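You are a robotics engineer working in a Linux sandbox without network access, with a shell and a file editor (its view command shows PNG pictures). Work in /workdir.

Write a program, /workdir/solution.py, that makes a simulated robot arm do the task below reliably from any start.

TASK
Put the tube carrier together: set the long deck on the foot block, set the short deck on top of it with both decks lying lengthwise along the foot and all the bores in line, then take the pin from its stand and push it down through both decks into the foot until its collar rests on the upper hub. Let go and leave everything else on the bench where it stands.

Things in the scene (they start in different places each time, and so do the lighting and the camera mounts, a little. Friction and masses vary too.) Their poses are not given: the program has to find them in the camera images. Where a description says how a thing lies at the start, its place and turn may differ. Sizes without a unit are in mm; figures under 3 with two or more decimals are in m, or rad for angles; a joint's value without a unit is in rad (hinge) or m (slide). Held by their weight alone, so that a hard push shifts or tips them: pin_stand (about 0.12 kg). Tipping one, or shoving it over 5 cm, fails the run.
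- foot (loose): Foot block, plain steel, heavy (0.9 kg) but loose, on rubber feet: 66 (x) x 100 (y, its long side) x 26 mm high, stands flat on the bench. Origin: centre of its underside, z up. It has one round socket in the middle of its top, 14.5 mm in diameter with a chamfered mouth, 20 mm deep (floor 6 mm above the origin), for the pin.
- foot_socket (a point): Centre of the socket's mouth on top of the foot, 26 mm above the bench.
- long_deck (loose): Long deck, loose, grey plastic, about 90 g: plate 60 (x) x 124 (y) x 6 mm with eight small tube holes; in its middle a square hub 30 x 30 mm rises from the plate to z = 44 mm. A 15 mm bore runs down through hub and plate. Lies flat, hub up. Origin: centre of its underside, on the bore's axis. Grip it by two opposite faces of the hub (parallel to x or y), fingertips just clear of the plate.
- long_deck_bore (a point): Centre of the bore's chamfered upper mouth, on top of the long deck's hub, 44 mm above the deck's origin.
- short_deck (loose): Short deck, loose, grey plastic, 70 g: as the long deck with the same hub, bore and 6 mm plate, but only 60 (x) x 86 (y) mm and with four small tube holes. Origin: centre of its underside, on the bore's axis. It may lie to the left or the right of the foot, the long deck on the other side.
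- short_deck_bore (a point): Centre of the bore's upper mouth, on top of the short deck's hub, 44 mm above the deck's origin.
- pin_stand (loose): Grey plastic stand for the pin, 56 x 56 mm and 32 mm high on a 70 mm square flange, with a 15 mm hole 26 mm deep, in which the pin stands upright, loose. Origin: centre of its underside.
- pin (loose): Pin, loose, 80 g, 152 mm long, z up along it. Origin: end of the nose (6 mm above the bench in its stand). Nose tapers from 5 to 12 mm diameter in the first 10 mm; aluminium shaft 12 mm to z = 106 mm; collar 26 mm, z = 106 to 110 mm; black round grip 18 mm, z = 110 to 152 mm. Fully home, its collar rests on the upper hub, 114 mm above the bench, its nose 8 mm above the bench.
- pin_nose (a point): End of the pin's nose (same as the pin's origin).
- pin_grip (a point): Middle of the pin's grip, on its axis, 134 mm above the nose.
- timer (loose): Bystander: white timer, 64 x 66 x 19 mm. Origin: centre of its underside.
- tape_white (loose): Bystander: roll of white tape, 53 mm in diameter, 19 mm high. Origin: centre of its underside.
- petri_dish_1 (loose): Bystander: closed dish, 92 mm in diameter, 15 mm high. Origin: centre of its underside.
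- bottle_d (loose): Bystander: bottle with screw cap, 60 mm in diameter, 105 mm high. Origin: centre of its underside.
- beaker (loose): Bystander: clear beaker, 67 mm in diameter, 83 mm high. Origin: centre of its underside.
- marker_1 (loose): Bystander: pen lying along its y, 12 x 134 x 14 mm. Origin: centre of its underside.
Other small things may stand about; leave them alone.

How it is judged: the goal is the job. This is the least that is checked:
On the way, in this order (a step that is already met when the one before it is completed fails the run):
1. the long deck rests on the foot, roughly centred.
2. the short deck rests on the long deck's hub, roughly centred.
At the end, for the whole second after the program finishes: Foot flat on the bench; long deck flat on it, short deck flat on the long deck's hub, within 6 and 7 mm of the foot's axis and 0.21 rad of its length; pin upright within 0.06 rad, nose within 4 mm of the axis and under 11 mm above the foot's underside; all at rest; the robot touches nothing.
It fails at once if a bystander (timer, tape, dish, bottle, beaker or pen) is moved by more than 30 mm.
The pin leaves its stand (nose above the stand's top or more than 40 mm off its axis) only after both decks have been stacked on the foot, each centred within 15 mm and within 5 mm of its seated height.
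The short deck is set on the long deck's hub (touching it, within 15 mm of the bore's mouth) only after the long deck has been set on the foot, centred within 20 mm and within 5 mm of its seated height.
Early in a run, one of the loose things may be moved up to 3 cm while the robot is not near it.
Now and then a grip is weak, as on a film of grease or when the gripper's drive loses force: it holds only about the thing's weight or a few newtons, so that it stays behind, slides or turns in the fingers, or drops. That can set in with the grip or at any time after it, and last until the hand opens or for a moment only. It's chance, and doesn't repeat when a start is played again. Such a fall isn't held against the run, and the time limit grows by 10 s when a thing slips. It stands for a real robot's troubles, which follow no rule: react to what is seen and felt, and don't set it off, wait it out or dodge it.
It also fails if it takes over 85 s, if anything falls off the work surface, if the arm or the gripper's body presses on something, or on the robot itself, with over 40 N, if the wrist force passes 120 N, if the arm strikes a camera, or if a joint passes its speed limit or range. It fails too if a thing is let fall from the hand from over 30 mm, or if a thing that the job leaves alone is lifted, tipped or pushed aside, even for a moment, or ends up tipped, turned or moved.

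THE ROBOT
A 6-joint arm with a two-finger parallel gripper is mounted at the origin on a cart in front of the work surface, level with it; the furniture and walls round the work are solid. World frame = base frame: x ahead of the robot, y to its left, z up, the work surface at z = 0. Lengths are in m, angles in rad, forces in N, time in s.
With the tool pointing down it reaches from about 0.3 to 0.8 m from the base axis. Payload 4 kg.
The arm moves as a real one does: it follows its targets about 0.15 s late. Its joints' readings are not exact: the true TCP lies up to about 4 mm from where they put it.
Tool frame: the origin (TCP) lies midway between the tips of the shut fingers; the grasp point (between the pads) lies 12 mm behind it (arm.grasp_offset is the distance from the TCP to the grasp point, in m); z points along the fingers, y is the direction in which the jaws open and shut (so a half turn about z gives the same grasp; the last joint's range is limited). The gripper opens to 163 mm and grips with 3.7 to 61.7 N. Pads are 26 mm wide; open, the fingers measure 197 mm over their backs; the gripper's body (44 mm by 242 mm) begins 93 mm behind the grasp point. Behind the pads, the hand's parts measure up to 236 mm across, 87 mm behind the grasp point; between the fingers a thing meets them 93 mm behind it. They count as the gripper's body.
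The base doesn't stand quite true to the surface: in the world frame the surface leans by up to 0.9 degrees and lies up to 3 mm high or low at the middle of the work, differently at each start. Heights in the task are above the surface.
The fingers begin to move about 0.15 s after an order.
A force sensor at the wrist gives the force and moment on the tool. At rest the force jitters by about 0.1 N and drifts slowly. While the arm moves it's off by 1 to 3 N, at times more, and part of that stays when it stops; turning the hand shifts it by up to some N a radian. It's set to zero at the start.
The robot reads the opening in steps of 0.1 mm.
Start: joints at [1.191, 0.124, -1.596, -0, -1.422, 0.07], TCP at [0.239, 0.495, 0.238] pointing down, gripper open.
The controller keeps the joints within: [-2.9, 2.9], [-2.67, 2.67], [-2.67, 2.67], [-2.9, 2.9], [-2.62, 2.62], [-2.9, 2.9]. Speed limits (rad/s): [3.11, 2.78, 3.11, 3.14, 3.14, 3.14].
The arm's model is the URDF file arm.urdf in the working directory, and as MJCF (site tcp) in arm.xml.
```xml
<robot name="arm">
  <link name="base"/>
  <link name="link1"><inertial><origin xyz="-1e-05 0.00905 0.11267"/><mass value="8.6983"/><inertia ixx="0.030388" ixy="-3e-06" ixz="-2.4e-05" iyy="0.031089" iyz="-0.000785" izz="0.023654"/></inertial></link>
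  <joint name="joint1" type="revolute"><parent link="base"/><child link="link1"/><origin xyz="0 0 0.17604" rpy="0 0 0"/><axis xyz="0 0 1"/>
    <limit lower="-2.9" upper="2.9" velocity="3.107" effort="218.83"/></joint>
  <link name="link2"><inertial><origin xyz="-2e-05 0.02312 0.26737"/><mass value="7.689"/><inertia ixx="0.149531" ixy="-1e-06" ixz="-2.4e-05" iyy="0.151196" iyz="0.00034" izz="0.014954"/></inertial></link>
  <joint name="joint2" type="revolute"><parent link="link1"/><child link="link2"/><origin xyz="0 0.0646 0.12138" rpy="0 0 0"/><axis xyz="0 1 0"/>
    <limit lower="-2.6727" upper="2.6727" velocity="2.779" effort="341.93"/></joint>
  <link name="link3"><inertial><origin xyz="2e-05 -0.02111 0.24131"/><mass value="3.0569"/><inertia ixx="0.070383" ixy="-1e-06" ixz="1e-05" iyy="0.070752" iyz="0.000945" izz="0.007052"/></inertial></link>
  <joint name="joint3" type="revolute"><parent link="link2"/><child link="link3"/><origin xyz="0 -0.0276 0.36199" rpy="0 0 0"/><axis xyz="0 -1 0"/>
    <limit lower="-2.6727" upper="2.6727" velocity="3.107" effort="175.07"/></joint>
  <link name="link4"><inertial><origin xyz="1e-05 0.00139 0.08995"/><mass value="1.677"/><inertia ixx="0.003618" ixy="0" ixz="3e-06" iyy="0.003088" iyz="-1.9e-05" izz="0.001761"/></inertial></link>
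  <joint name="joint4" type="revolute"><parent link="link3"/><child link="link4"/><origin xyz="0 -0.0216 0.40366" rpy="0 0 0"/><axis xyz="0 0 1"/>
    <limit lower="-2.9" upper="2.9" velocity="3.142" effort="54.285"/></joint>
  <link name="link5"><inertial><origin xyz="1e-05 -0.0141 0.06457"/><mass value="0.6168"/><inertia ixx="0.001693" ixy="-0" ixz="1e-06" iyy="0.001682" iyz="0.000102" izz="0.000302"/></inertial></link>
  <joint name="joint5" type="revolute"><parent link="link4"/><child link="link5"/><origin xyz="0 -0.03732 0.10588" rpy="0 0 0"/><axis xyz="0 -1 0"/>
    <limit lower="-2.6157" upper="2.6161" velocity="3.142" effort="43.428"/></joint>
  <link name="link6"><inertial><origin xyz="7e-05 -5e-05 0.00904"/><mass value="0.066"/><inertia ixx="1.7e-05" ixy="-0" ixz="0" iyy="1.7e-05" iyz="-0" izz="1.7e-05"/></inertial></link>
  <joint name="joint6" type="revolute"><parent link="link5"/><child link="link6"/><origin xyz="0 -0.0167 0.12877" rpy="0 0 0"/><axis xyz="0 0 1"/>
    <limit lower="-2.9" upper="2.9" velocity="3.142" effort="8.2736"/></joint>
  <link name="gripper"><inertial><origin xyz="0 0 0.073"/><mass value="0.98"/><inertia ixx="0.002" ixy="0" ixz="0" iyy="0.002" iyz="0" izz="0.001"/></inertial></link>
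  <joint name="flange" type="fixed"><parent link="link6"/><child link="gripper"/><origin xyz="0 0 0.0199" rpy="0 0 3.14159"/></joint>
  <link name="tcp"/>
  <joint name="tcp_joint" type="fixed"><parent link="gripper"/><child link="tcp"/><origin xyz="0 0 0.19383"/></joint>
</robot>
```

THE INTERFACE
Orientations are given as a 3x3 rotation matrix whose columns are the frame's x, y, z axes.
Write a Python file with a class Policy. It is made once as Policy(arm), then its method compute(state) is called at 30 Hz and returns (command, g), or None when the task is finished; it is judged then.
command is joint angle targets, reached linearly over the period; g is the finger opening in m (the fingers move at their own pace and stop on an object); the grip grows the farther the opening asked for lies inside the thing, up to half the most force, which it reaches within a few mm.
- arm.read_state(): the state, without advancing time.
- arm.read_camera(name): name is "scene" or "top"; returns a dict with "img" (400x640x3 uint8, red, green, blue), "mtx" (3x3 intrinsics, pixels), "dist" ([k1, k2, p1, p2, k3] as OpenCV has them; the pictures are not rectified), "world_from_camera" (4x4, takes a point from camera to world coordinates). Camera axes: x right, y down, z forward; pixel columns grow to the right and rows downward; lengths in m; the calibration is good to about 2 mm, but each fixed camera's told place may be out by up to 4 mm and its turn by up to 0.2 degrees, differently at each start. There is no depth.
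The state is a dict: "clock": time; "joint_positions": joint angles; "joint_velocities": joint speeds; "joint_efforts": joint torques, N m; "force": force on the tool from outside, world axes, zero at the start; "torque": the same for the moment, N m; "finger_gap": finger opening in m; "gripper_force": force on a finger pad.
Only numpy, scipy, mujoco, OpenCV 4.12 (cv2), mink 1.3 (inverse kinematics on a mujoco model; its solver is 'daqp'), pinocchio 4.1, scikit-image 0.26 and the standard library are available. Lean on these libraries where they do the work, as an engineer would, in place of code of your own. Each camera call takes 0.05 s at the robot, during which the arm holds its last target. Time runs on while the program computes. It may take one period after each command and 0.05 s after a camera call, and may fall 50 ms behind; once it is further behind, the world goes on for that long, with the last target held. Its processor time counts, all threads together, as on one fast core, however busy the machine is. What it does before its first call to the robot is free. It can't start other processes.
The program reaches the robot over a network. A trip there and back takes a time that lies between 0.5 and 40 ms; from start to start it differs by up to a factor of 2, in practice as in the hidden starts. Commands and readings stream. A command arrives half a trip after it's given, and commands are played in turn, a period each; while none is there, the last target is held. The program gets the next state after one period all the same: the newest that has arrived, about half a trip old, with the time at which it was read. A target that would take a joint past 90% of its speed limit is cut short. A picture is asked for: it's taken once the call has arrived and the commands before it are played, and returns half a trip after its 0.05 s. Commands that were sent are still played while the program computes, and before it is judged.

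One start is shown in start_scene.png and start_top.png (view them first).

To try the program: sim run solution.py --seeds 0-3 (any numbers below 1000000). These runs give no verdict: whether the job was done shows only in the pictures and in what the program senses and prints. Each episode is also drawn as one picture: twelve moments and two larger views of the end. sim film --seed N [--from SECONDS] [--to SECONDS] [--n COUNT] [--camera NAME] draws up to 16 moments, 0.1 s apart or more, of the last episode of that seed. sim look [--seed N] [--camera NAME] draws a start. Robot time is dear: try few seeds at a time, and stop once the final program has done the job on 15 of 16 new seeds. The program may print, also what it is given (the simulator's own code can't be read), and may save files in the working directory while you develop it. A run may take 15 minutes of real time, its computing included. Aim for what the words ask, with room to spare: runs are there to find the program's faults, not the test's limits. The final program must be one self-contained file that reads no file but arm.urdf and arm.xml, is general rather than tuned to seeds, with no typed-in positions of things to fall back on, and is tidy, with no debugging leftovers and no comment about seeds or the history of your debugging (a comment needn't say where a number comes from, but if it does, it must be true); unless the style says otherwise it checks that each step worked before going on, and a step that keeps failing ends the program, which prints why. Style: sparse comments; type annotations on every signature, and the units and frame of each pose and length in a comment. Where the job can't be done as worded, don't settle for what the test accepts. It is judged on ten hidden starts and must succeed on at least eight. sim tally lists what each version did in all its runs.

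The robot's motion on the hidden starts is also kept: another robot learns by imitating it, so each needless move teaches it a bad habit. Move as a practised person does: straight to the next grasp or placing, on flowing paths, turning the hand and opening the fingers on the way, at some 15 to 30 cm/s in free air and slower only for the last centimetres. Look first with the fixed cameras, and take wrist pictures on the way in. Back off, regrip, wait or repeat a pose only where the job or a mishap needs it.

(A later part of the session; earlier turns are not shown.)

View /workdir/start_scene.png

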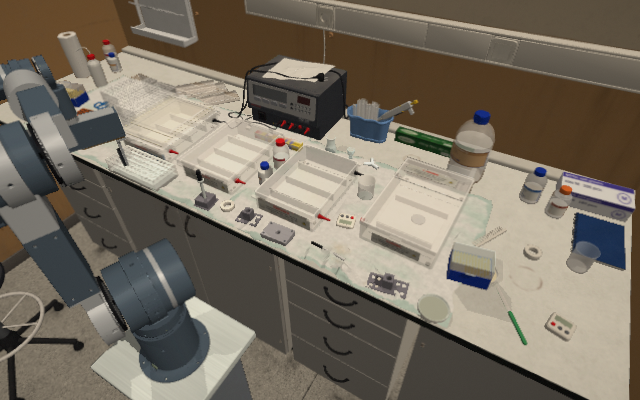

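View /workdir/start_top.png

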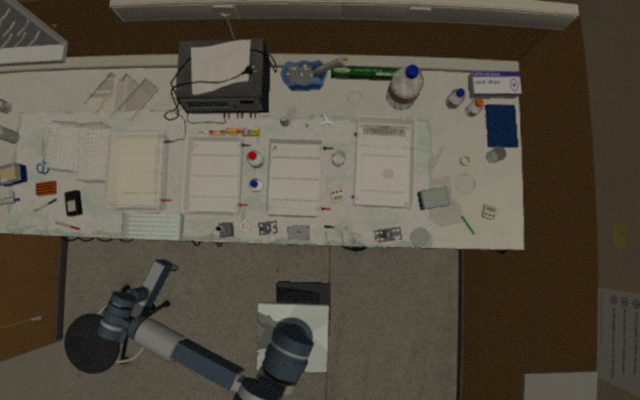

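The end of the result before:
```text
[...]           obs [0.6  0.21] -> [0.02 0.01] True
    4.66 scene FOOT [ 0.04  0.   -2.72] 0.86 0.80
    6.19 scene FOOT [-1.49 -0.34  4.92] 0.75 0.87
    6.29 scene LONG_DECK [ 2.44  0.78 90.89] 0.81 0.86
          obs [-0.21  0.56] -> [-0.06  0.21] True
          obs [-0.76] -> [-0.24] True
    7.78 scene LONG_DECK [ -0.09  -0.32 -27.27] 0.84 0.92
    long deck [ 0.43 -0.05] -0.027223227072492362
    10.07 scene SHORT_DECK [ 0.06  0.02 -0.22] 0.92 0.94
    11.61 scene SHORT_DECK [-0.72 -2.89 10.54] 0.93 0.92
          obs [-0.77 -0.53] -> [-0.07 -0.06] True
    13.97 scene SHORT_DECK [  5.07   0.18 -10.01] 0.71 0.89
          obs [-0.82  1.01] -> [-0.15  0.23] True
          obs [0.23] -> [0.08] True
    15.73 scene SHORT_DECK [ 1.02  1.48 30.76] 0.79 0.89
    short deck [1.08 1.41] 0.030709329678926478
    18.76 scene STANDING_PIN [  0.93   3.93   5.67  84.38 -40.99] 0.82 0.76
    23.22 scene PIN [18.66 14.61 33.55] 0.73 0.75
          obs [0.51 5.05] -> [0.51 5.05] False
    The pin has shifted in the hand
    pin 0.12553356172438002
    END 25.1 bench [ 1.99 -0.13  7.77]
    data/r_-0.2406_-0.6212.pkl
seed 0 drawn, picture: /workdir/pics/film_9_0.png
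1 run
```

View /workdir/pics/a.png

View /workdir/pics/film_9_0.png

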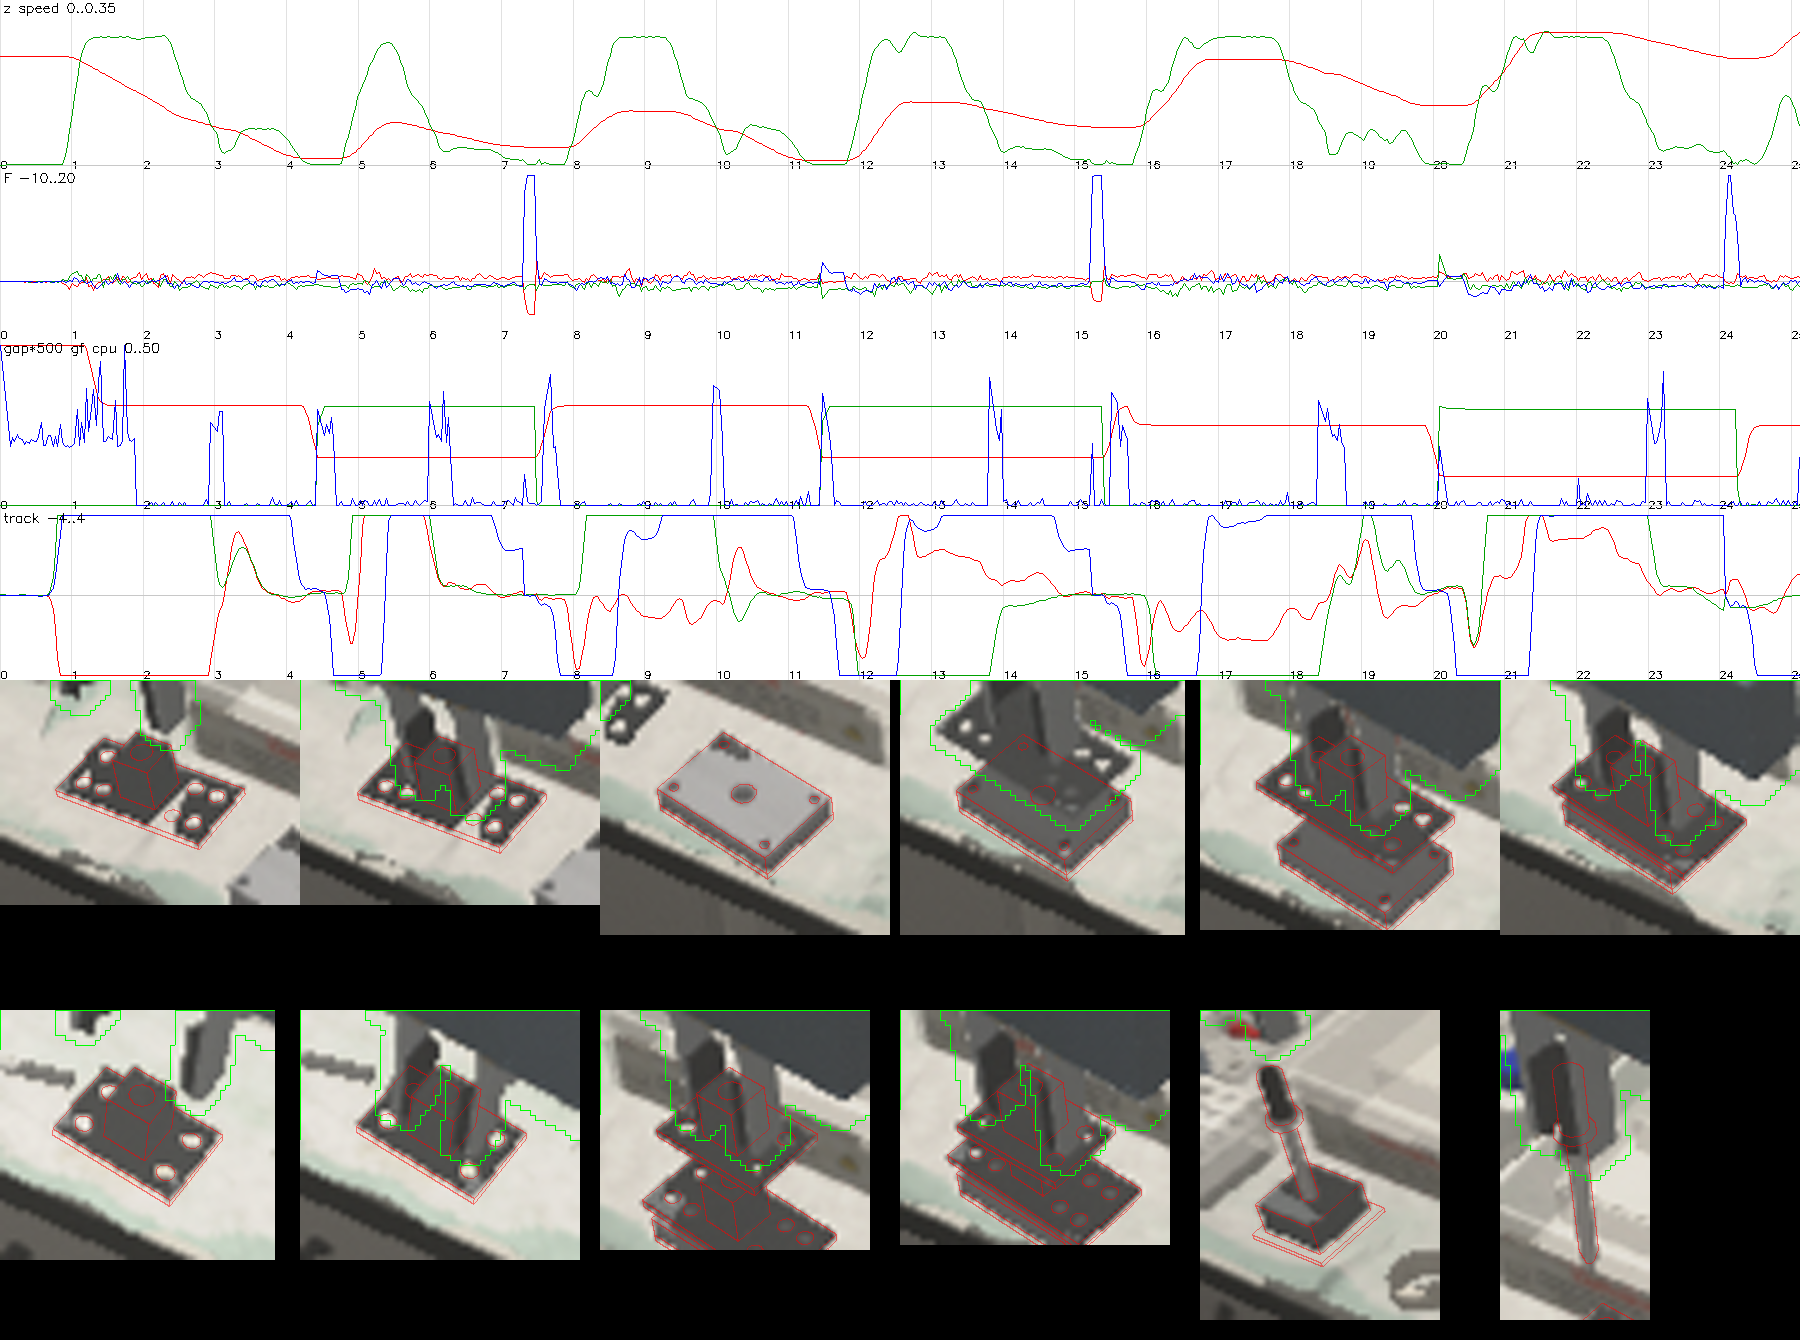

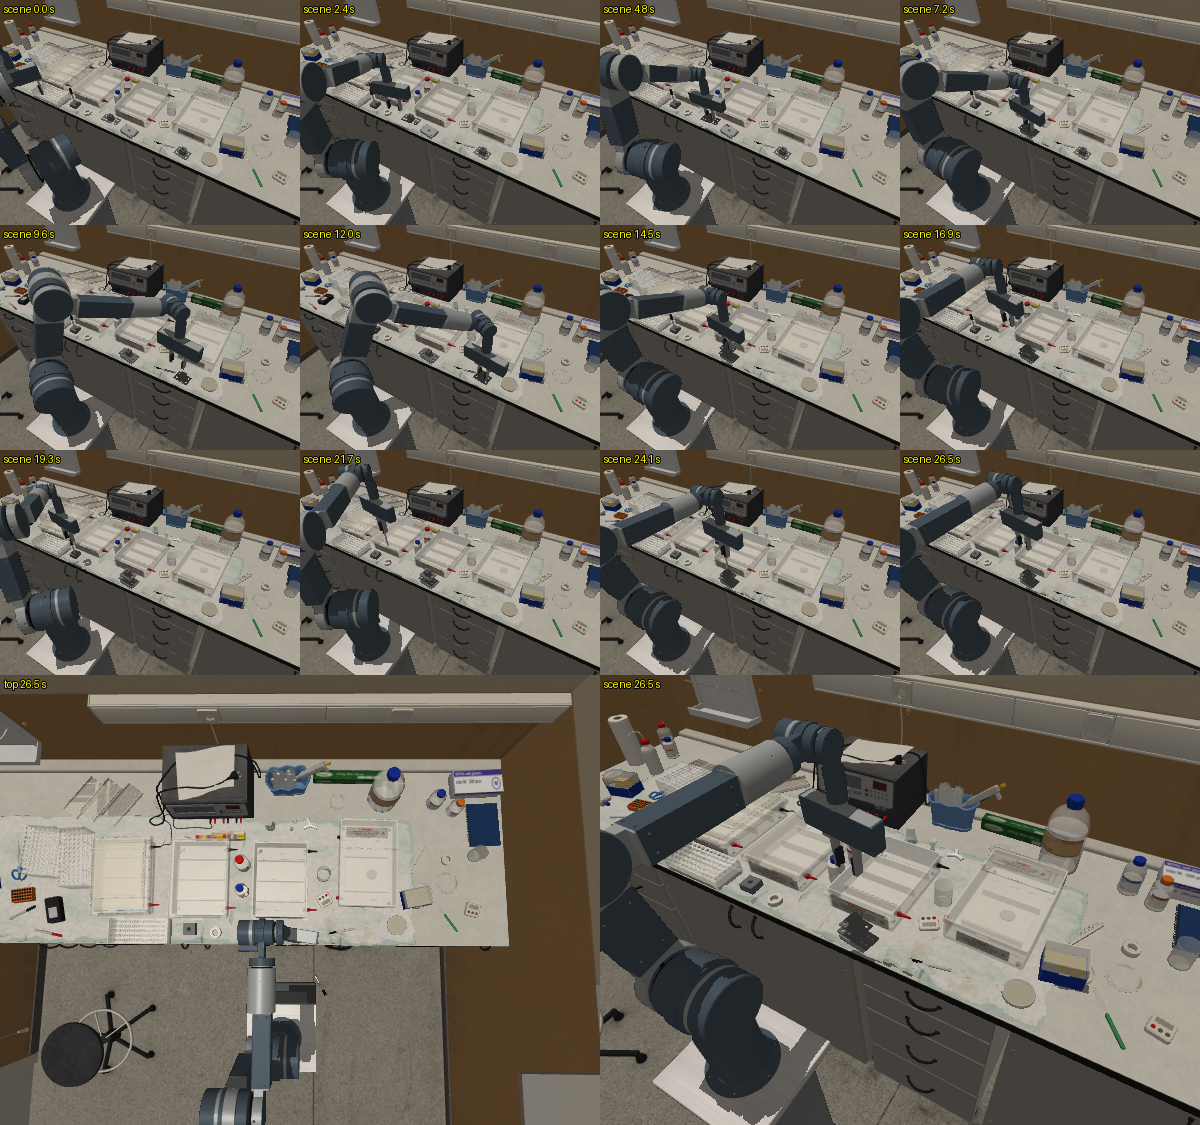

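```bash
cd /workdir; cat > t3.py <<'E'
import pickle,cv2,numpy as np
np.set_printoptions(suppress=True,precision=3,linewidth=170)
L=pickle.load(open('data/r_-0.2406_-0.6212.pkl','rb'));s=np.array(L['s'])
o=[]
for v in L['v']:
    i=np.searchsorted(s[:,0],v[0]);print(v[1],round(v[0],3),round(v[8]['clock']-v[0],3),s[i+1:i+3,0]-v[0],(s[min(i+1,len(s)-1),1:4]-s[i,1:4])*1000)
    if v[1]=='scene':o.append(cv2.resize(v[2][150:215,165:215],None,fx=7,fy=7,interpolation=cv2.INTER_CUBIC))
cv2.imwrite('pics/b.png',np.vstack([np.hstack(o[:5]),np.hstack(o[5:10])])[...,::-1])
print(s[(s[:,0]>7.1)&(s[:,0]<7.6)][:,[0,3,11,4,5,6]]*[1,1000,1000,1,1,1])
E
python t3.py
```

View /workdir/pics/b.png

```text
scene 0.0 0.058 [0.142 0.175] [-0.017 -0.024 -0.041]
top 0.0 0.108 [0.142 0.175] [-0.017 -0.024 -0.041]
scene 2.942 0.058 [0.092 0.125] [ 2.165 -3.013 -4.768]
scene 4.433 0.058 [0.092 0.125] [0.025 0.026 0.023]
scene 5.992 0.067 [0.1   0.133] [-1.351 -4.535 -4.142]
scene 7.592 0.058 [0.092 0.125] [-0.074 -0.012 -0.07 ]
scene 9.95 0.058 [0.092 0.125] [-0.047 -3.398 -5.377]
scene 11.475 0.067 [0.1   0.133] [ 0.069 -0.014  0.045]
scene 13.808 0.067 [0.1   0.133] [-0.093  4.775 -3.109]
scene 15.508 0.058 [0.092 0.125] [-0.018  0.004 -0.022]
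scene 18.4 0.058 [0.092 0.125] [ 0.109  3.735 -5.302]
scene 20.092 0.067 [0.1   0.133] [0.187 0.161 0.029]
scene 22.992 0.058 [0.092 0.125] [-0.404 -4.519 -3.78 ]
scene 25.117 0.058 [] [0. 0. 0.]
[[ 7.125 41.435 39.227  0.556 -0.741 -0.335]
 [ 7.158 41.064 38.827  0.867 -0.532 -0.111]
 [ 7.192 40.693 38.427  0.895 -0.654 -0.366]
 [ 7.225 40.326 38.027  0.928 -0.668 -0.665]
 [ 7.258 39.969 37.627  0.886 -0.664 -0.841]
 [ 7.292 39.567 37.227  0.763 -0.876 -0.865]
 [ 7.325 39.33  39.33  -2.925 -1.389 16.559]
 [ 7.358 39.281 39.33  -5.71  -0.736 30.492]
 [ 7.392 39.266 39.33  -6.082 -0.616 32.561]
 [ 7.425 39.297 39.33  -6.116 -0.583 32.392]
 [ 7.458 39.28  39.33  -6.16  -0.577 32.588]
 [ 7.492 39.183 39.33   3.765 -1.583  4.744]
 [ 7.525 38.881 39.33   0.681 -0.44  -0.324]
 [ 7.558 38.817 39.33   0.681 -0.577 -0.751]
 [ 7.592 38.944 39.363  1.755 -0.695  0.61 ]]
```

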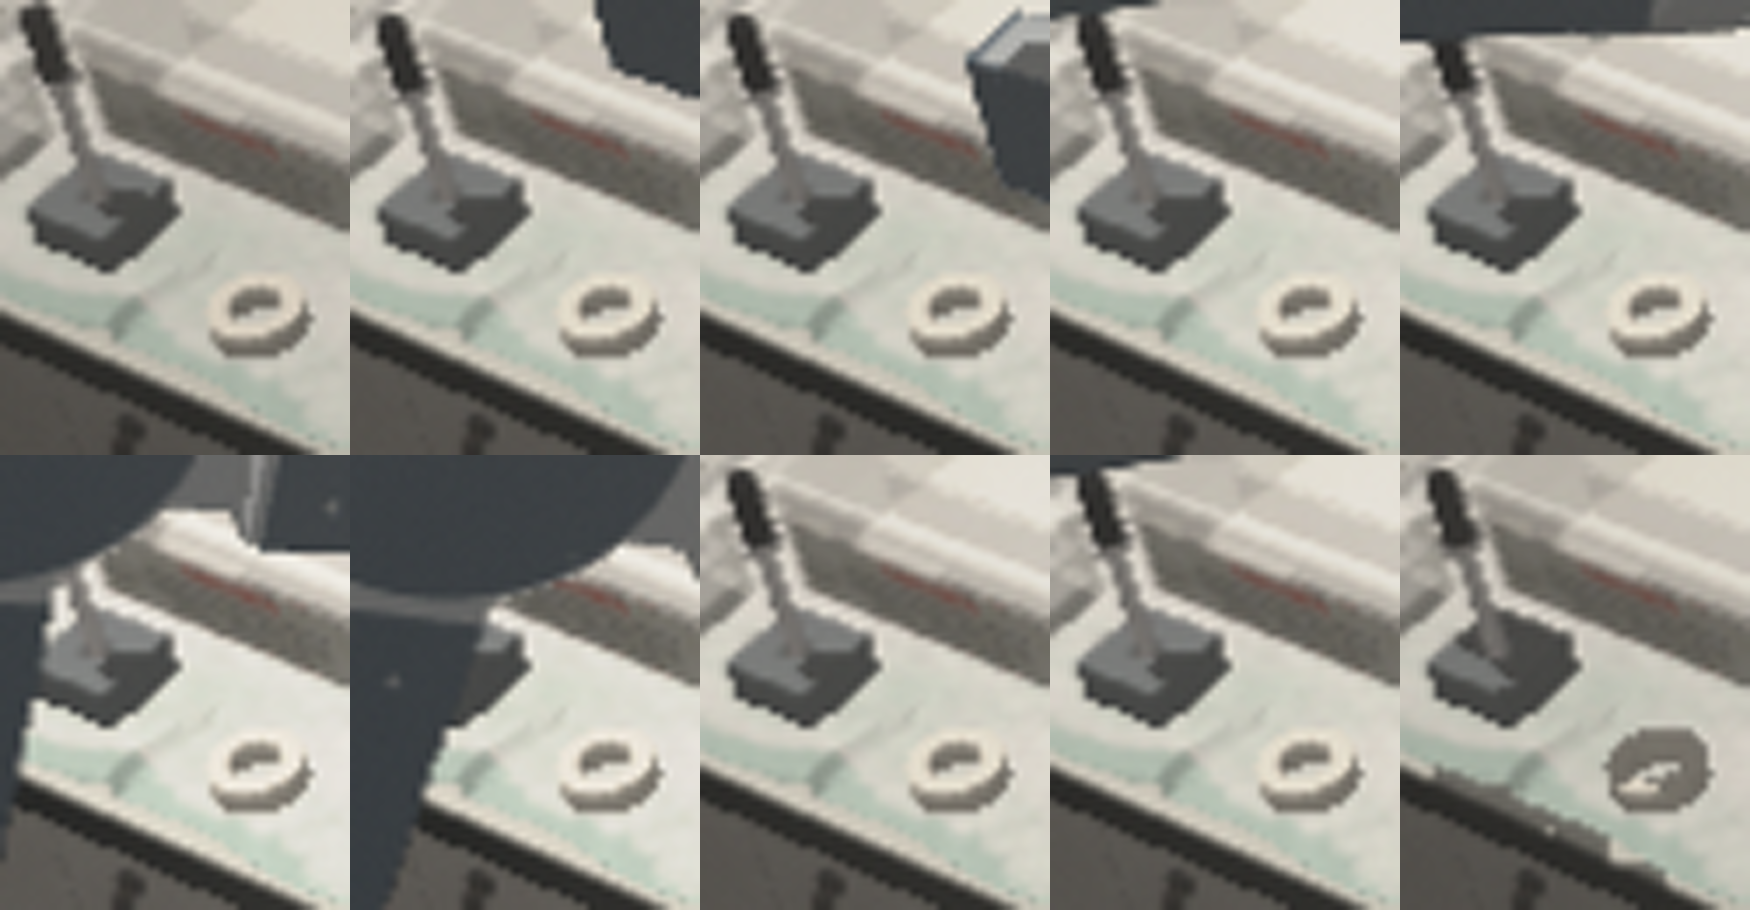

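```bash
cd /workdir; python - <<'E'
s=open('solution.py').read()
s=s[:s.index('@dataclass(eq=False)')]
a=s.index('def sight(');b=s.index('def search(')
s=s[:a]+'''def refine(looks: Sequence[tuple[View, Build, Scene]], values: Array, steps: Array,
           rounds: int = 8) -> Steps[tuple[Array, float]]:
    """The values that fit all the (view, build, behind) best, and the least share explained."""
    for _ in range(rounds):
        terms = []
        for view, build, behind in looks:
            terms.append((yield from view.compare(build, values, steps, behind)))
        matrices, vectors, explained = zip(*terms)
        move = np.linalg.solve(sum(matrices) + 100 * np.eye(len(steps)), sum(vectors))
        values = values + np.clip(1.3 * move, -3, 3) * steps
        if np.abs(move).max() < 0.12:
            break
    return values, min(explained)


def sight(view: View, build: Build, starts: Sequence[Sequence[float]], angle_steps: Sequence[float], reach: int,
          behind: Scene) -> Steps[Sighting]:
    """Find a shape within reach (pixels) of where build draws it, trying each of the starting angles (rad)."""
    found = []
    for angles in starts:
        likeness, shift = view.match(build(np.r_[0, 0, angles]), reach, behind)
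        found.append((likeness, np.r_[shift[:2], angles]))
        yield
    likeness, values = max(found, key=lambda item: item[0])
    values, explained = yield from refine([(view, build, behind)], values, np.r_[0.001, 0.001, angle_steps])
    return Sighting(values, view.project(centre_of(build(values))), likeness, explained)


'''+s[b:]
s=s.replace('build: Callable[[Array], Scene]','build: Build').replace('type Leg =','type Build = Callable[[Array], Scene]  # a scene as a function of the values being fitted\ntype Leg =')
s=s.replace('0.035, 0.012  # m/s','0.035, 0.008  # m/s').replace('HOVER = 0.035','HOVER = 0.04').replace('TRIES = 4','TRIES = 4')
s+='''@dataclass(eq=False)
class Part:
    name: str
    shape: Shape
    top: float  # above its origin
    width: float = 0.0  # between the jaws
    grip: float = 0.0  # TCP above its origin
    seat: float = 0.0  # origin above the bench when assembled
    height: float = 0.0  # origin above the bench now
    yaw: float = 0.0
    lean: Sequence[float] = (0.0, 0.0)


class Policy:
    def __init__(self, arm: Any) -> None:
        self.arm = arm
        self.kinematics, self.survey = Kinematics(), Survey()
        self.foot = Part("foot", FOOT, FOOT_HEIGHT)
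        self.long = Part("long deck", LONG_DECK, DECK_HEIGHT, 0.030, 0.013, FOOT_HEIGHT)
        self.short = Part("short deck", SHORT_DECK, DECK_HEIGHT, 0.030, 0.013, FOOT_HEIGHT + DECK_HEIGHT)
        self.pin = Part("pin", STANDING_PIN, PIN_LENGTH, 0.018, 0.119, PIN_HOME, PIN_IN_STAND)
        self.order = [self.foot, self.long, self.short, self.pin]
        self.stack = [self.foot]
        self.held: Part | None = None
        self.tilt = 0.0  # of the held part about the hand's y
        self.path: Path | None = None
        self.script = self.assemble()

    def compute(self, state: dict[str, Any]) -> tuple[Array, float] | None:
        self.began = time.process_time()
        self.state, self.hand = state, self.kinematics.hand(state["joint_positions"])
        if self.path is None:
            self.path, self.opening = Path(self.hand), state["finger_gap"]
            self.kinematics.commanded.update(state["joint_positions"])
        try:
            if self.held and state["finger_gap"] < self.held.width - 0.004:
                part, self.held = self.held, None
                self.script.throw(Mishap(f"the {part.name} slipped out of the hand"))
            else:
                next(self.script)
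        except StopIteration:
            return None
        except Failure as failure:
            print(f"Stopped: {failure}")
            return None
        return self.kinematics.joints(self.path.advance()), self.opening

    # Waiting

    def until(self, done: Callable[[], bool], limit: float = 10.0) -> Steps[bool]:
        """Wait for at most limit (s); tells whether it happened."""
        end = self.state["clock"] + limit
        while not done():
            if self.state["clock"] > end:
                return False
            yield
        return True

    def pause(self, seconds: float) -> Steps[None]:
        for _ in range(round(seconds / PERIOD)):
            yield

    def think[T](self, work: Steps[T]) -> Steps[T]:
        """Spread the work over periods while the arm keeps moving."""
        try:
            while True:
                next(work)
                if time.process_time() - self.began > THINK_TIME:
                    yield
        except StopIteration as end:
            return end.value

    # Where things are

    def resting(self, part: Part) -> Array:
        """Pose of a part that isn't held."""
        xy = self.survey[part.name]
        return pose((*xy, self.survey.bench(xy) + part.height), part.yaw, part.lean)

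    def in_hand(self) -> Array:
        """Pose of the held part in the hand's frame."""
        return pose(self.survey["grip"], 0, (0, self.tilt))

    def seated(self, part: Part) -> Array:
        """Hand pose that puts the held part in its place on the foot."""
        return shifted(self.resting(self.foot), z=part.seat) @ np.linalg.inv(self.in_hand())

    def entry(self, part: Part) -> Array:
        """Hand pose at which the held part's origin comes level with the top of the stack."""
        return shifted(self.seated(part), z=STACK_HEIGHT - PIN_HOME if part is self.pin else 0.0)

    def grasp_pose(self, part: Part) -> Array:
        """Jaws along a deck's length; on the pin they close the same way as they did at the stack."""
        return self.resting(part) @ pose((0, 0, part.grip), self.foot.yaw - part.yaw if part is self.pin else 0)

    def off_axis(self, part: Part) -> float:
        return float(np.linalg.norm(self.survey[part.name] - self.survey[self.foot.name]))

    def in_place(self, deck: Part) -> bool:
        return (self.off_axis(deck) < 0.0035 and abs(half_turn(deck.yaw - self.foot.yaw)) < 0.12
                and deck.height == deck.seat)

    def suppose(self, part: Part, xy: Array, height: float, yaw: float, lean: Sequence[float] = (0, 0)) -> None:
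        """Forget where the part was and start from this guess."""
        self.survey.assume(part.name, xy, (0.05, 0.05))
        part.height, part.yaw = height, half_turn(yaw)
        part.lean = np.multiply(lean, np.cos(part.yaw - yaw))

    # Looking

    def picture(self, camera: str = "scene") -> tuple[View, Array]:
        """A view with the hand masked out, and the hand's pose when it was taken."""
        view = View(camera, self.arm.read_camera(camera))
        after = self.arm.read_state()
        hand = self.kinematics.hand(after["joint_positions"] - PICTURE_AGE * after["joint_velocities"])
        seen = self.survey.as_seen(view, hand)
        side = after["finger_gap"] / 2 + 0.0085
        view.hidden = [(FINGER, seen @ pose((0, y, 0))) for y in (side, -side)] + [(HAND_BODY, seen)]
        self.began = time.process_time()
        return view, hand

    def drawn(self, view: View, parts: Sequence[Part]) -> Scene:
        return [(part.shape, self.survey.as_seen(view, self.resting(part))) for part in parts]

    def sketch(self, part: Part, at: Array) -> Build:
        """The part near this level pose, by shift along x and y, turn and, for the pin in its stand, two leans."""
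        def build(values: Array) -> Scene:
            there = shifted(at, *values[:2]) @ pose(yaw=values[2])
            if part.shape is not STANDING_PIN:
                return [(part.shape, there)]
            return [(STAND, shifted(there, z=-PIN_IN_STAND)), (part.shape, there @ pose(lean=np.r_[values, 0, 0][3:5]))]
        return build

    def measure(self, view: View, pixel: Array, shape: Shape, where: Callable[[], Array], gate: float = np.inf,
                axes: Array = np.eye(2)) -> bool:
        """Take in that the shape, whose pose where() estimates, has its centre at this pixel along these axes."""
        def error() -> Array:
            return axes @ (view.project(centre_of([(shape, self.survey.as_seen(view, where()))])) - pixel)
        return self.survey.observe(error, 0.15 if view.name == "scene" else 0.25, gate)

    def spot(self, view: View, part: Part, reach: int, turns: Sequence[float] = (0,)) -> Steps[Sighting]:
        """Sight a resting part within reach (pixels) of where it's thought to be."""
        at = self.survey.as_seen(view, pose(self.resting(part)[:3, 3], part.yaw))
        below = self.drawn(view, self.stack[:self.order.index(part)]) if part.height > PIN_IN_STAND else []
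        lean = list(part.lean) if part.shape is STANDING_PIN else []
        starts, steps = [(turn, *lean) for turn in turns], [0.025] + [0.008] * len(lean)
        return (yield from self.think(sight(view, self.sketch(part, at), starts, steps, reach, below)))

    def place(self, view: View, part: Part, sighting: Sighting) -> None:
        """Take the part's place from this sighting alone."""
        values = np.r_[sighting.values, 0, 0]
        self.suppose(part, self.survey[part.name] + values[:2], part.height, part.yaw + values[2], values[3:5])
        self.measure(view, sighting.pixel, part.shape, lambda: self.resting(part))

    def locate(self, view: View, part: Part, reach: int = 14) -> Steps[bool]:
        """Find a resting part again, allowing for its having been moved."""
        sighting = yield from self.spot(view, part, reach, (0, -0.25, 0.25))
        if sighting.sure():
            self.place(view, part, sighting)
        return sighting.sure()

    def candidates(self, view: View, part: Part, height: float = 0.0) -> Steps[list[tuple[float, Array]]]:
        yaws = np.arange(3) * np.pi / 6 if part is self.pin else np.arange(-5, 5) * np.pi / 10
        return (yield from self.think(search(view, self.sketch(part, pose((0, 0, height))), yaws)))

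    def look_round(self) -> Steps[None]:
        """Find all the parts, setting off for the long deck as soon as it is known."""
        (scene, _), (top, _) = self.picture(), self.picture("top")
        longs = yield from self.candidates(scene, self.long)
        shorts = yield from self.candidates(scene, self.short)
        pairs = [(a, b) for a in longs for b in shorts if np.linalg.norm(a[1][:2] - b[1][:2]) > 0.1]
        for deck, (_, place) in zip((self.long, self.short), max(pairs, key=lambda pair: pair[0][0] + pair[1][0])):
            self.suppose(deck, place[:2], 0.0, place[2])
        self.set_off(self.long)
        for part in (self.foot, self.pin):
            _, place = (yield from self.candidates(scene, part, part.height))[0]
            self.suppose(part, place[:2], part.height, place[2])
        for part in (self.long, self.short, self.pin, self.foot):
            if not (yield from self.locate(scene, part, 3)):
                raise Failure(f"the {part.name} can't be found")
            if part is not self.foot:  # bare steel hardly stands out from above
                sighting = yield from self.spot(top, part, 4)
                if sighting.sure():
                    self.measure(top, sighting.pixel, part.shape, lambda: self.resting(part), 4)
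        self.steer(self.approach(self.long))

    def check_deck_grip(self, view: View, hand: Array, below: Sequence[Part]) -> Steps[bool]:
        """Measure how the deck lies in the hand."""
        shape, at = self.held.shape, self.survey.as_seen(view, hand @ self.in_hand())

        def build(values: Array) -> Scene:
            return [(shape, shifted(at, *values[:2]) @ tipped(shape.centre[2], values[2]))]

        sighting = yield from self.think(sight(view, build, [(0,)], [0.05], 8, self.drawn(view, below)))
        if sighting.sure():
            tilt = sighting.values[2] if abs(sighting.values[2]) > 0.15 else 0.0
            self.update_grip(view, hand, shape, sighting.pixel, tilt, np.eye(2))
        return sighting.sure()

    def check_pin_grip(self, view: View, hand: Array) -> Steps[bool]:
        """Measure the line of the pin's shaft; how far along it the pin hangs hardly shows."""
        at = self.survey.as_seen(view, hand @ self.in_hand())

        def build(values: Array) -> Scene:
            return [(PIN, at @ pose((values[0], 0, 0)) @ tipped(self.pin.grip, values[2]))]

        starts = [(tilt,) for tilt in np.linspace(-0.24, 0.24, 13)]
        sighting = yield from self.think(sight(view, build, starts, [0.012], 0, self.drawn(view, self.stack)))
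        if sighting.sure():
            nose, end = view.project(np.array([at[:3, 3], at[:3, 3] + PIN_LENGTH * at[:3, 2]]))
            across = (end - nose)[::-1] * (1, -1) / np.linalg.norm(end - nose)
            self.update_grip(view, hand, PIN, sighting.pixel, sighting.values[2], across[None])
        return sighting.sure()

    def update_grip(self, view: View, hand: Array, shape: Shape, pixel: Array, tilt: float, axes: Array) -> None:
        self.survey["grip"][:] = (self.in_hand() @ tipped(self.held.grip, tilt))[:3, 3]
        self.tilt += tilt
        if not self.measure(view, pixel, shape, lambda: hand @ self.in_hand(), 4, axes):
            print(f"The {self.held.name} has shifted in the hand")
            self.survey.assume("grip", self.survey["grip"], (0.01, 0.0003, 0.002 if shape is PIN else 0.02))
            self.measure(view, pixel, shape, lambda: hand @ self.in_hand(), axes=axes)

    def pin_in_stack(self, view: View) -> Steps[bool]:
        """Look for the pin's head on the stack's axis and note how high it stands."""
        home = self.survey.as_seen(view, shifted(self.resting(self.foot), z=PIN_HOME))
        behind, found = self.drawn(view, self.order[:3]), []
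        for rise in np.arange(0, 0.1, 0.015):
            likeness, shift = view.match([(PIN_HEAD, shifted(home, z=rise))], 3, behind)
            found.append((likeness, shifted(home, *shift[:2], rise)))
            yield
        at = max(found, key=lambda item: item[0])[1]
        sighting = yield from sight(view, lambda values: [(PIN_HEAD, shifted(at, *values[:2]))], [()], [], 1, behind)
        low, high = (view.project(centre_of([(PIN_HEAD, shifted(home, z=rise))])) for rise in (0, 0.05))
        rise = 0.05 * (sighting.pixel - low) @ (high - low) / ((high - low) @ (high - low))
        if sighting.sure():
            self.pin.shape = PIN_HEAD
            self.suppose(self.pin, self.survey[self.foot.name], PIN_HOME + rise, self.foot.yaw)
        return sighting.sure()

    # Moving

    def arc(self, lifted: Array, hover: Array, ceiling: float) -> list[Leg]:
        """Straight to the lifted pose, over at z = ceiling or more, and down a slope to the hover pose."""
        a, b = coordinates(lifted), coordinates(hover)
        span = np.linalg.norm((b - a)[:2])
        legs = [(lifted, NEAR)]
        if span > 0.04:
            for share in (min(0.3, 0.06 / span), max(0.7, 1 - 0.06 / span)):
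                c = a + (b - a) * share
                legs.append((pose((*c[:2], max(c[2], ceiling)), c[3], c[4:]), TRAVEL))
        return legs

    def steer(self, last: Sequence[Leg]) -> None:
        """Bring the path's last two legs up to date, unless they've been passed."""
        if len(self.path.legs) > 1:
            self.path.legs[-2], self.path.legs[-1] = ((coordinates(goal), speed) for goal, speed in last)

    def approach(self, part: Part) -> list[Leg]:
        """The last two legs towards a part, ending just above it."""
        brink = self.grasp_pose(part) @ pose((0, 0, part.top - part.grip + 0.006))
        return [(brink @ pose((0, 0, HOVER)), NEAR), (brink, 1.5 * AIM)]

    def descent(self, part: Part) -> list[Leg]:
        """The last two legs of a carry, ending just above the stack."""
        return [(shifted(self.entry(part), z=HOVER), NEAR), (shifted(self.entry(part), z=0.007), AIM)]

    def spread(self, part: Part) -> float:
        """Finger opening to go round a part; the first grasp is the least certain."""
        return part.width + (0.022 if "grip" in self.survey.slots else 0.034)

    def set_off(self, part: Part, rise: float = 0.0) -> None:
        """Rise by this much and head for the part with the fingers ready."""
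        lifted, last = shifted(self.path.head(), z=rise), self.approach(part)
        ceiling = last[0][0][2, 3] + 0.02
        self.path.follow(*self.arc(lifted, last[0][0], max(ceiling, lifted[2, 3]) if rise else ceiling), *last)
        self.opening = self.spread(part)

    def carry(self, part: Part) -> None:
        """Lift the held part along its own axis and head for the stack."""
        last, start = self.descent(part), self.path.head()
        hover = last[0][0]
        away = start[:2, 3] - hover[:2, 3]
        span = np.linalg.norm(away)
        rise = 0.06 if part is self.pin and part.shape is STANDING_PIN else 0.035
        if span < 0.2:
            rise = max(rise, hover[2, 3] - start[2, 3] - 0.015)
        first = []
        if part is self.short and part.height < FOOT_HEIGHT and span < 0.12:  # it lies under the long deck's end
            start = shifted(start, *(away / span * (0.125 - span)), 0.004)
            first = [(start, AIM)]
        self.path.follow(*first, *self.arc(start @ pose((0, 0, rise)), hover, hover[2, 3] + 0.012), *last)

    def move(self, *legs: Leg) -> Steps[None]:
        self.path.follow(*legs)
        yield from self.until(lambda: not self.path.legs)
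        yield from self.pause(0.5)

    def on_last_leg(self) -> Steps[None]:
        """Wait until the hand has slowed down for the last leg."""
        yield from self.until(lambda: len(self.path.legs) <= 1)
        yield from self.pause(0.43)

    def feel(self, threshold: float, arrived: Callable[[], bool] = lambda: False) -> Steps[Array | None]:
        """Follow the path until the force changes by threshold (N), then stop; gives that change, if any."""
        recent = deque([self.state["force"]], 30)
        idle = 0
        while idle < 15 and not arrived():
            yield
            recent.append(self.state["force"])
            push = recent[-1] - np.median(recent, axis=0)
            if push[2] > threshold or np.linalg.norm(push[:2]) > 2 * threshold:
                self.path.halt(shifted(self.hand, z=0.0002))
                return push
            idle = 0 if self.path.legs else idle + 1
        return None

    # The steps of the job

    def pick(self, part: Part) -> Steps[None]:
        """Grip the part that the hand is heading for, and start carrying it."""
        yield from self.on_last_leg()
        if part.height <= PIN_IN_STAND and (part is self.pin or not any(part.lean)):
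            if not (yield from self.locate(self.picture()[0], part)):
                raise Mishap(f"the {part.name} isn't where it was")
        grasp, brink = self.grasp_pose(part), self.approach(part)[1][0]
        self.path.follow((brink, 0.08), (grasp @ pose((0, 0, 0.008)), 0.08), (grasp, 0.05))
        if (yield from self.feel(6, lambda: np.linalg.norm((self.hand - grasp)[:3, 3]) < 0.003)) is not None:
            raise Mishap(f"the fingers met something on the way to the {part.name}")
        self.opening = part.width - 0.012
        yield from self.until(lambda: self.state["gripper_force"] > 20, 0.8)
        if abs(self.state["finger_gap"] - part.width) > 0.003:
            raise Mishap(f"the fingers missed the {part.name}")
        view, hand = self.picture() if part is not self.pin else (None, self.hand)

        # Closing centres the part between the jaws and leaves its other two coordinates as they were.
        inverse = np.linalg.inv(hand)
        self.survey.assume("grip", (0, 0, -part.grip), (0.02, 0.0003, 0.02))
        self.survey.observe(lambda: ((inverse @ self.resting(part))[:3, 3] - self.survey["grip"])[::2],
                            0.002 if part is self.pin or part.height else 0.0006)
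        self.held, self.tilt = part, 0.0
        self.carry(part)
        if view and not part.height:
            yield from self.check_deck_grip(view, hand, [])
            if part is self.long:
                yield from self.locate(view, self.foot)
            self.steer(self.descent(part))

    def last_look(self, part: Part) -> Steps[None]:
        """Check the held part, and the foot while it's bare, on the way down to the stack."""
        yield from self.on_last_leg()
        view, hand = self.picture()
        if part is self.long:
            view.hidden.append((part.shape, self.survey.as_seen(view, hand @ self.in_hand())))
            sighting = yield from self.spot(view, self.foot, 14)
            view.hidden.pop()
            if sighting.sure() and np.linalg.norm(sighting.values[:2]) > 0.005:
                self.place(view, self.foot, sighting)
        check = self.check_pin_grip(view, hand) if part is self.pin else self.check_deck_grip(view, hand, self.stack)
        if not (yield from check):
            print(f"The {part.name} can't be made out in the hand; going by feel")

    def release(self, part: Part) -> Steps[None]:
        self.held, self.opening = None, self.spread(part)
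        if not (yield from self.until(lambda: self.state["finger_gap"] > part.width + 0.008, 2)):
            raise Failure("the fingers don't open")

    def set_down(self, deck: Part) -> Steps[None]:
        """Set the deck on the stack, leave for the next part, and check the deck on the way."""
        yield from self.last_look(deck)
        seat = self.seated(deck)
        self.path.follow((shifted(seat, z=0.003), AIM), (shifted(seat, z=-0.012), TOUCH))
        if (yield from self.feel(2.5)) is None:
            raise Mishap(f"the {deck.name} met nothing to rest on")
        hand = self.hand
        self.survey.observe(lambda: self.seated(deck)[2, 3] - hand[2, 3], 0.0006, 3.5)
        self.suppose(deck, (hand @ self.in_hand())[:2, 3], deck.seat, self.foot.yaw)
        yield from self.release(deck)
        view, _ = self.picture()
        self.set_off(self.order[len(self.stack) + 1], deck.top - deck.grip + 0.03)
        if not ((yield from self.locate(view, deck, 4)) and self.in_place(deck)):
            raise Mishap(f"the {deck.name} isn't in its place")
        self.stack.append(deck)

    def insert(self) -> Steps[None]:
        """Push the pin home, feeling for the bores if it's stopped, then let go and check it."""
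        yield from self.last_look(self.pin)
        home, entry = self.seated(self.pin), self.entry(self.pin)
        offset, first = np.zeros(2), [(shifted(entry, z=0.004), AIM)]
        for attempt in range(9):
            goal = shifted(home, *offset)
            self.path.follow(*first, (shifted(goal, z=0.004), AIM), (shifted(goal, z=-0.014), TOUCH))
            push = yield from self.feel(4)
            left = self.hand[2, 3] - home[2, 3]
            if push is None or left < 0.004:
                break
            print(f"The pin is stopped {left * 1000:.0f} mm short", push)
            sideways = np.linalg.norm(push[:2])
            if sideways > 0.5 * push[2]:  # the taper or a chamfer shows the way
                offset = offset + 0.0015 * push[:2] / sideways
            else:
                offset = 0.0045 * np.array([np.cos(2.4 * attempt), np.sin(2.4 * attempt)])
            first = [(shifted(self.hand, z=0.004), AIM), (shifted(home, *offset, left + 0.004), AIM / 2),
                     (shifted(home, *offset, left - 0.003), 2 * TOUCH)]
        if left > DECK_HEIGHT:
            raise Mishap("the pin doesn't go in")
        print("left", left, push)
        yield from self.release(self.pin)
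        yield from self.move((shifted(self.hand, z=self.pin.top - self.pin.grip + 0.035), NEAR))
        if not ((yield from self.think(self.pin_in_stack(self.picture()[0]))) and self.pin.height < PIN_HOME + 0.005):
            raise Mishap("the pin isn't home")
        self.stack.append(self.pin)

    def recover(self, part: Part) -> Steps[None]:
        self.path.legs.clear()
        yield from self.pause(1)
        self.picture()
        raise Failure("no recovery")

    def assemble(self) -> Steps[None]:
        yield from self.look_round()
        mishaps = Counter[Part]()
        while len(self.stack) < len(self.order):
            part = self.order[len(self.stack)]
            try:
                if not self.held:
                    yield from self.pick(part)
                yield from self.insert() if part is self.pin else self.set_down(part)
            except Mishap as mishap:
                mishaps[part] += 1
                if mishaps[part] == TRIES:
                    raise Failure(f"{mishap}, at the last of {TRIES} tries") from None
                print(f"Trying again: {mishap}")
                yield from self.recover(part)
        print("The carrier is assembled")
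'''
s=s.replace('import deque','import Counter, deque').replace('TRIES = 4','PICTURE_AGE = 0.05  # s by which a picture is older than the state read after it\nTRIES = 4')
s=s.replace('''PIN, STANDING_PIN, SEATED_PIN = pin_shape(70, [(5, 0), (12, 10)]), pin_shape(125, [(12, 26)]), pin_shape(125, [(12, 105)])''','''PIN, STANDING_PIN, PIN_HEAD = pin_shape(45, [(5, 0), (12, 10)]), pin_shape(125, [(12, 26)]), pin_shape(125, [])''')
s=s.replace('def half_turn','''def tipped(height: float, angle: float) -> Array:
    """A turn (rad) about the line along y at this height (m)."""
    return pose((0, 0, height), lean=(0, angle)) @ pose((0, 0, -height))


def half_turn''')
open('solution.py','w').write(s)
E
cat > x1.py <<'E'

_P2=Policy
class Policy(_P2):
    n=0
    def compute(self, st):
        if self.held is self.short:
            self.n+=1
            if self.n in (28,36,44): self.picture()
        return super().compute(st)
E
sh go.sh 0-0 x1.py; python pl.py
```

View /workdir/pics/a.png

```text
seed 0: stopped at 0.00 s: the program stopped with an error, or used up its computing time (0.0 s)
  peaks (forces smoothed over 0.04 s; joint_speed as a share of its limit): {'wrist_N': 0.0, 'joint_speed': 0.0}
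  printed:
    Traceback (most recent call last):
      File "/workdir/dev.py", line 899, in compute
        return super().compute(st)
               ~~~~~~~~~~~~~~~^^^^
      File "/workdir/dev.py", line 889, in compute
        n = 'data/r_%.4f_%.4f.pkl' % tuple(LOG['v'][0][6][:2]); print(n); pickle.dump(LOG, open(n, 'wb'))
                                           ~~~~~~~~^^^
    IndexError: list index out of range
    Traceback (most recent call last):
      File "/workdir/dev.py", line 883, in compute
        try: r = super().compute(st)
                 ~~~~~~~~~~~~~~~^^^^
      File "/workdir/dev.py", line 461, in compute
        next(self.script)
        ~~~~^^^^^^^^^^^^^
      File "/workdir/dev.py", line 841, in assemble
        yield from self.look_round()
      File "/workdir/dev.py", line 589, in look_round
        (scene, _), (top, _) = self.picture(), self.picture("top")
                               ~~~~~~~~~~~~^^
    TypeError: Policy.picture() missing 1 required positional argument: 'c'
    
    END 0.0 bench [0. 0. 0.]
1 run
```

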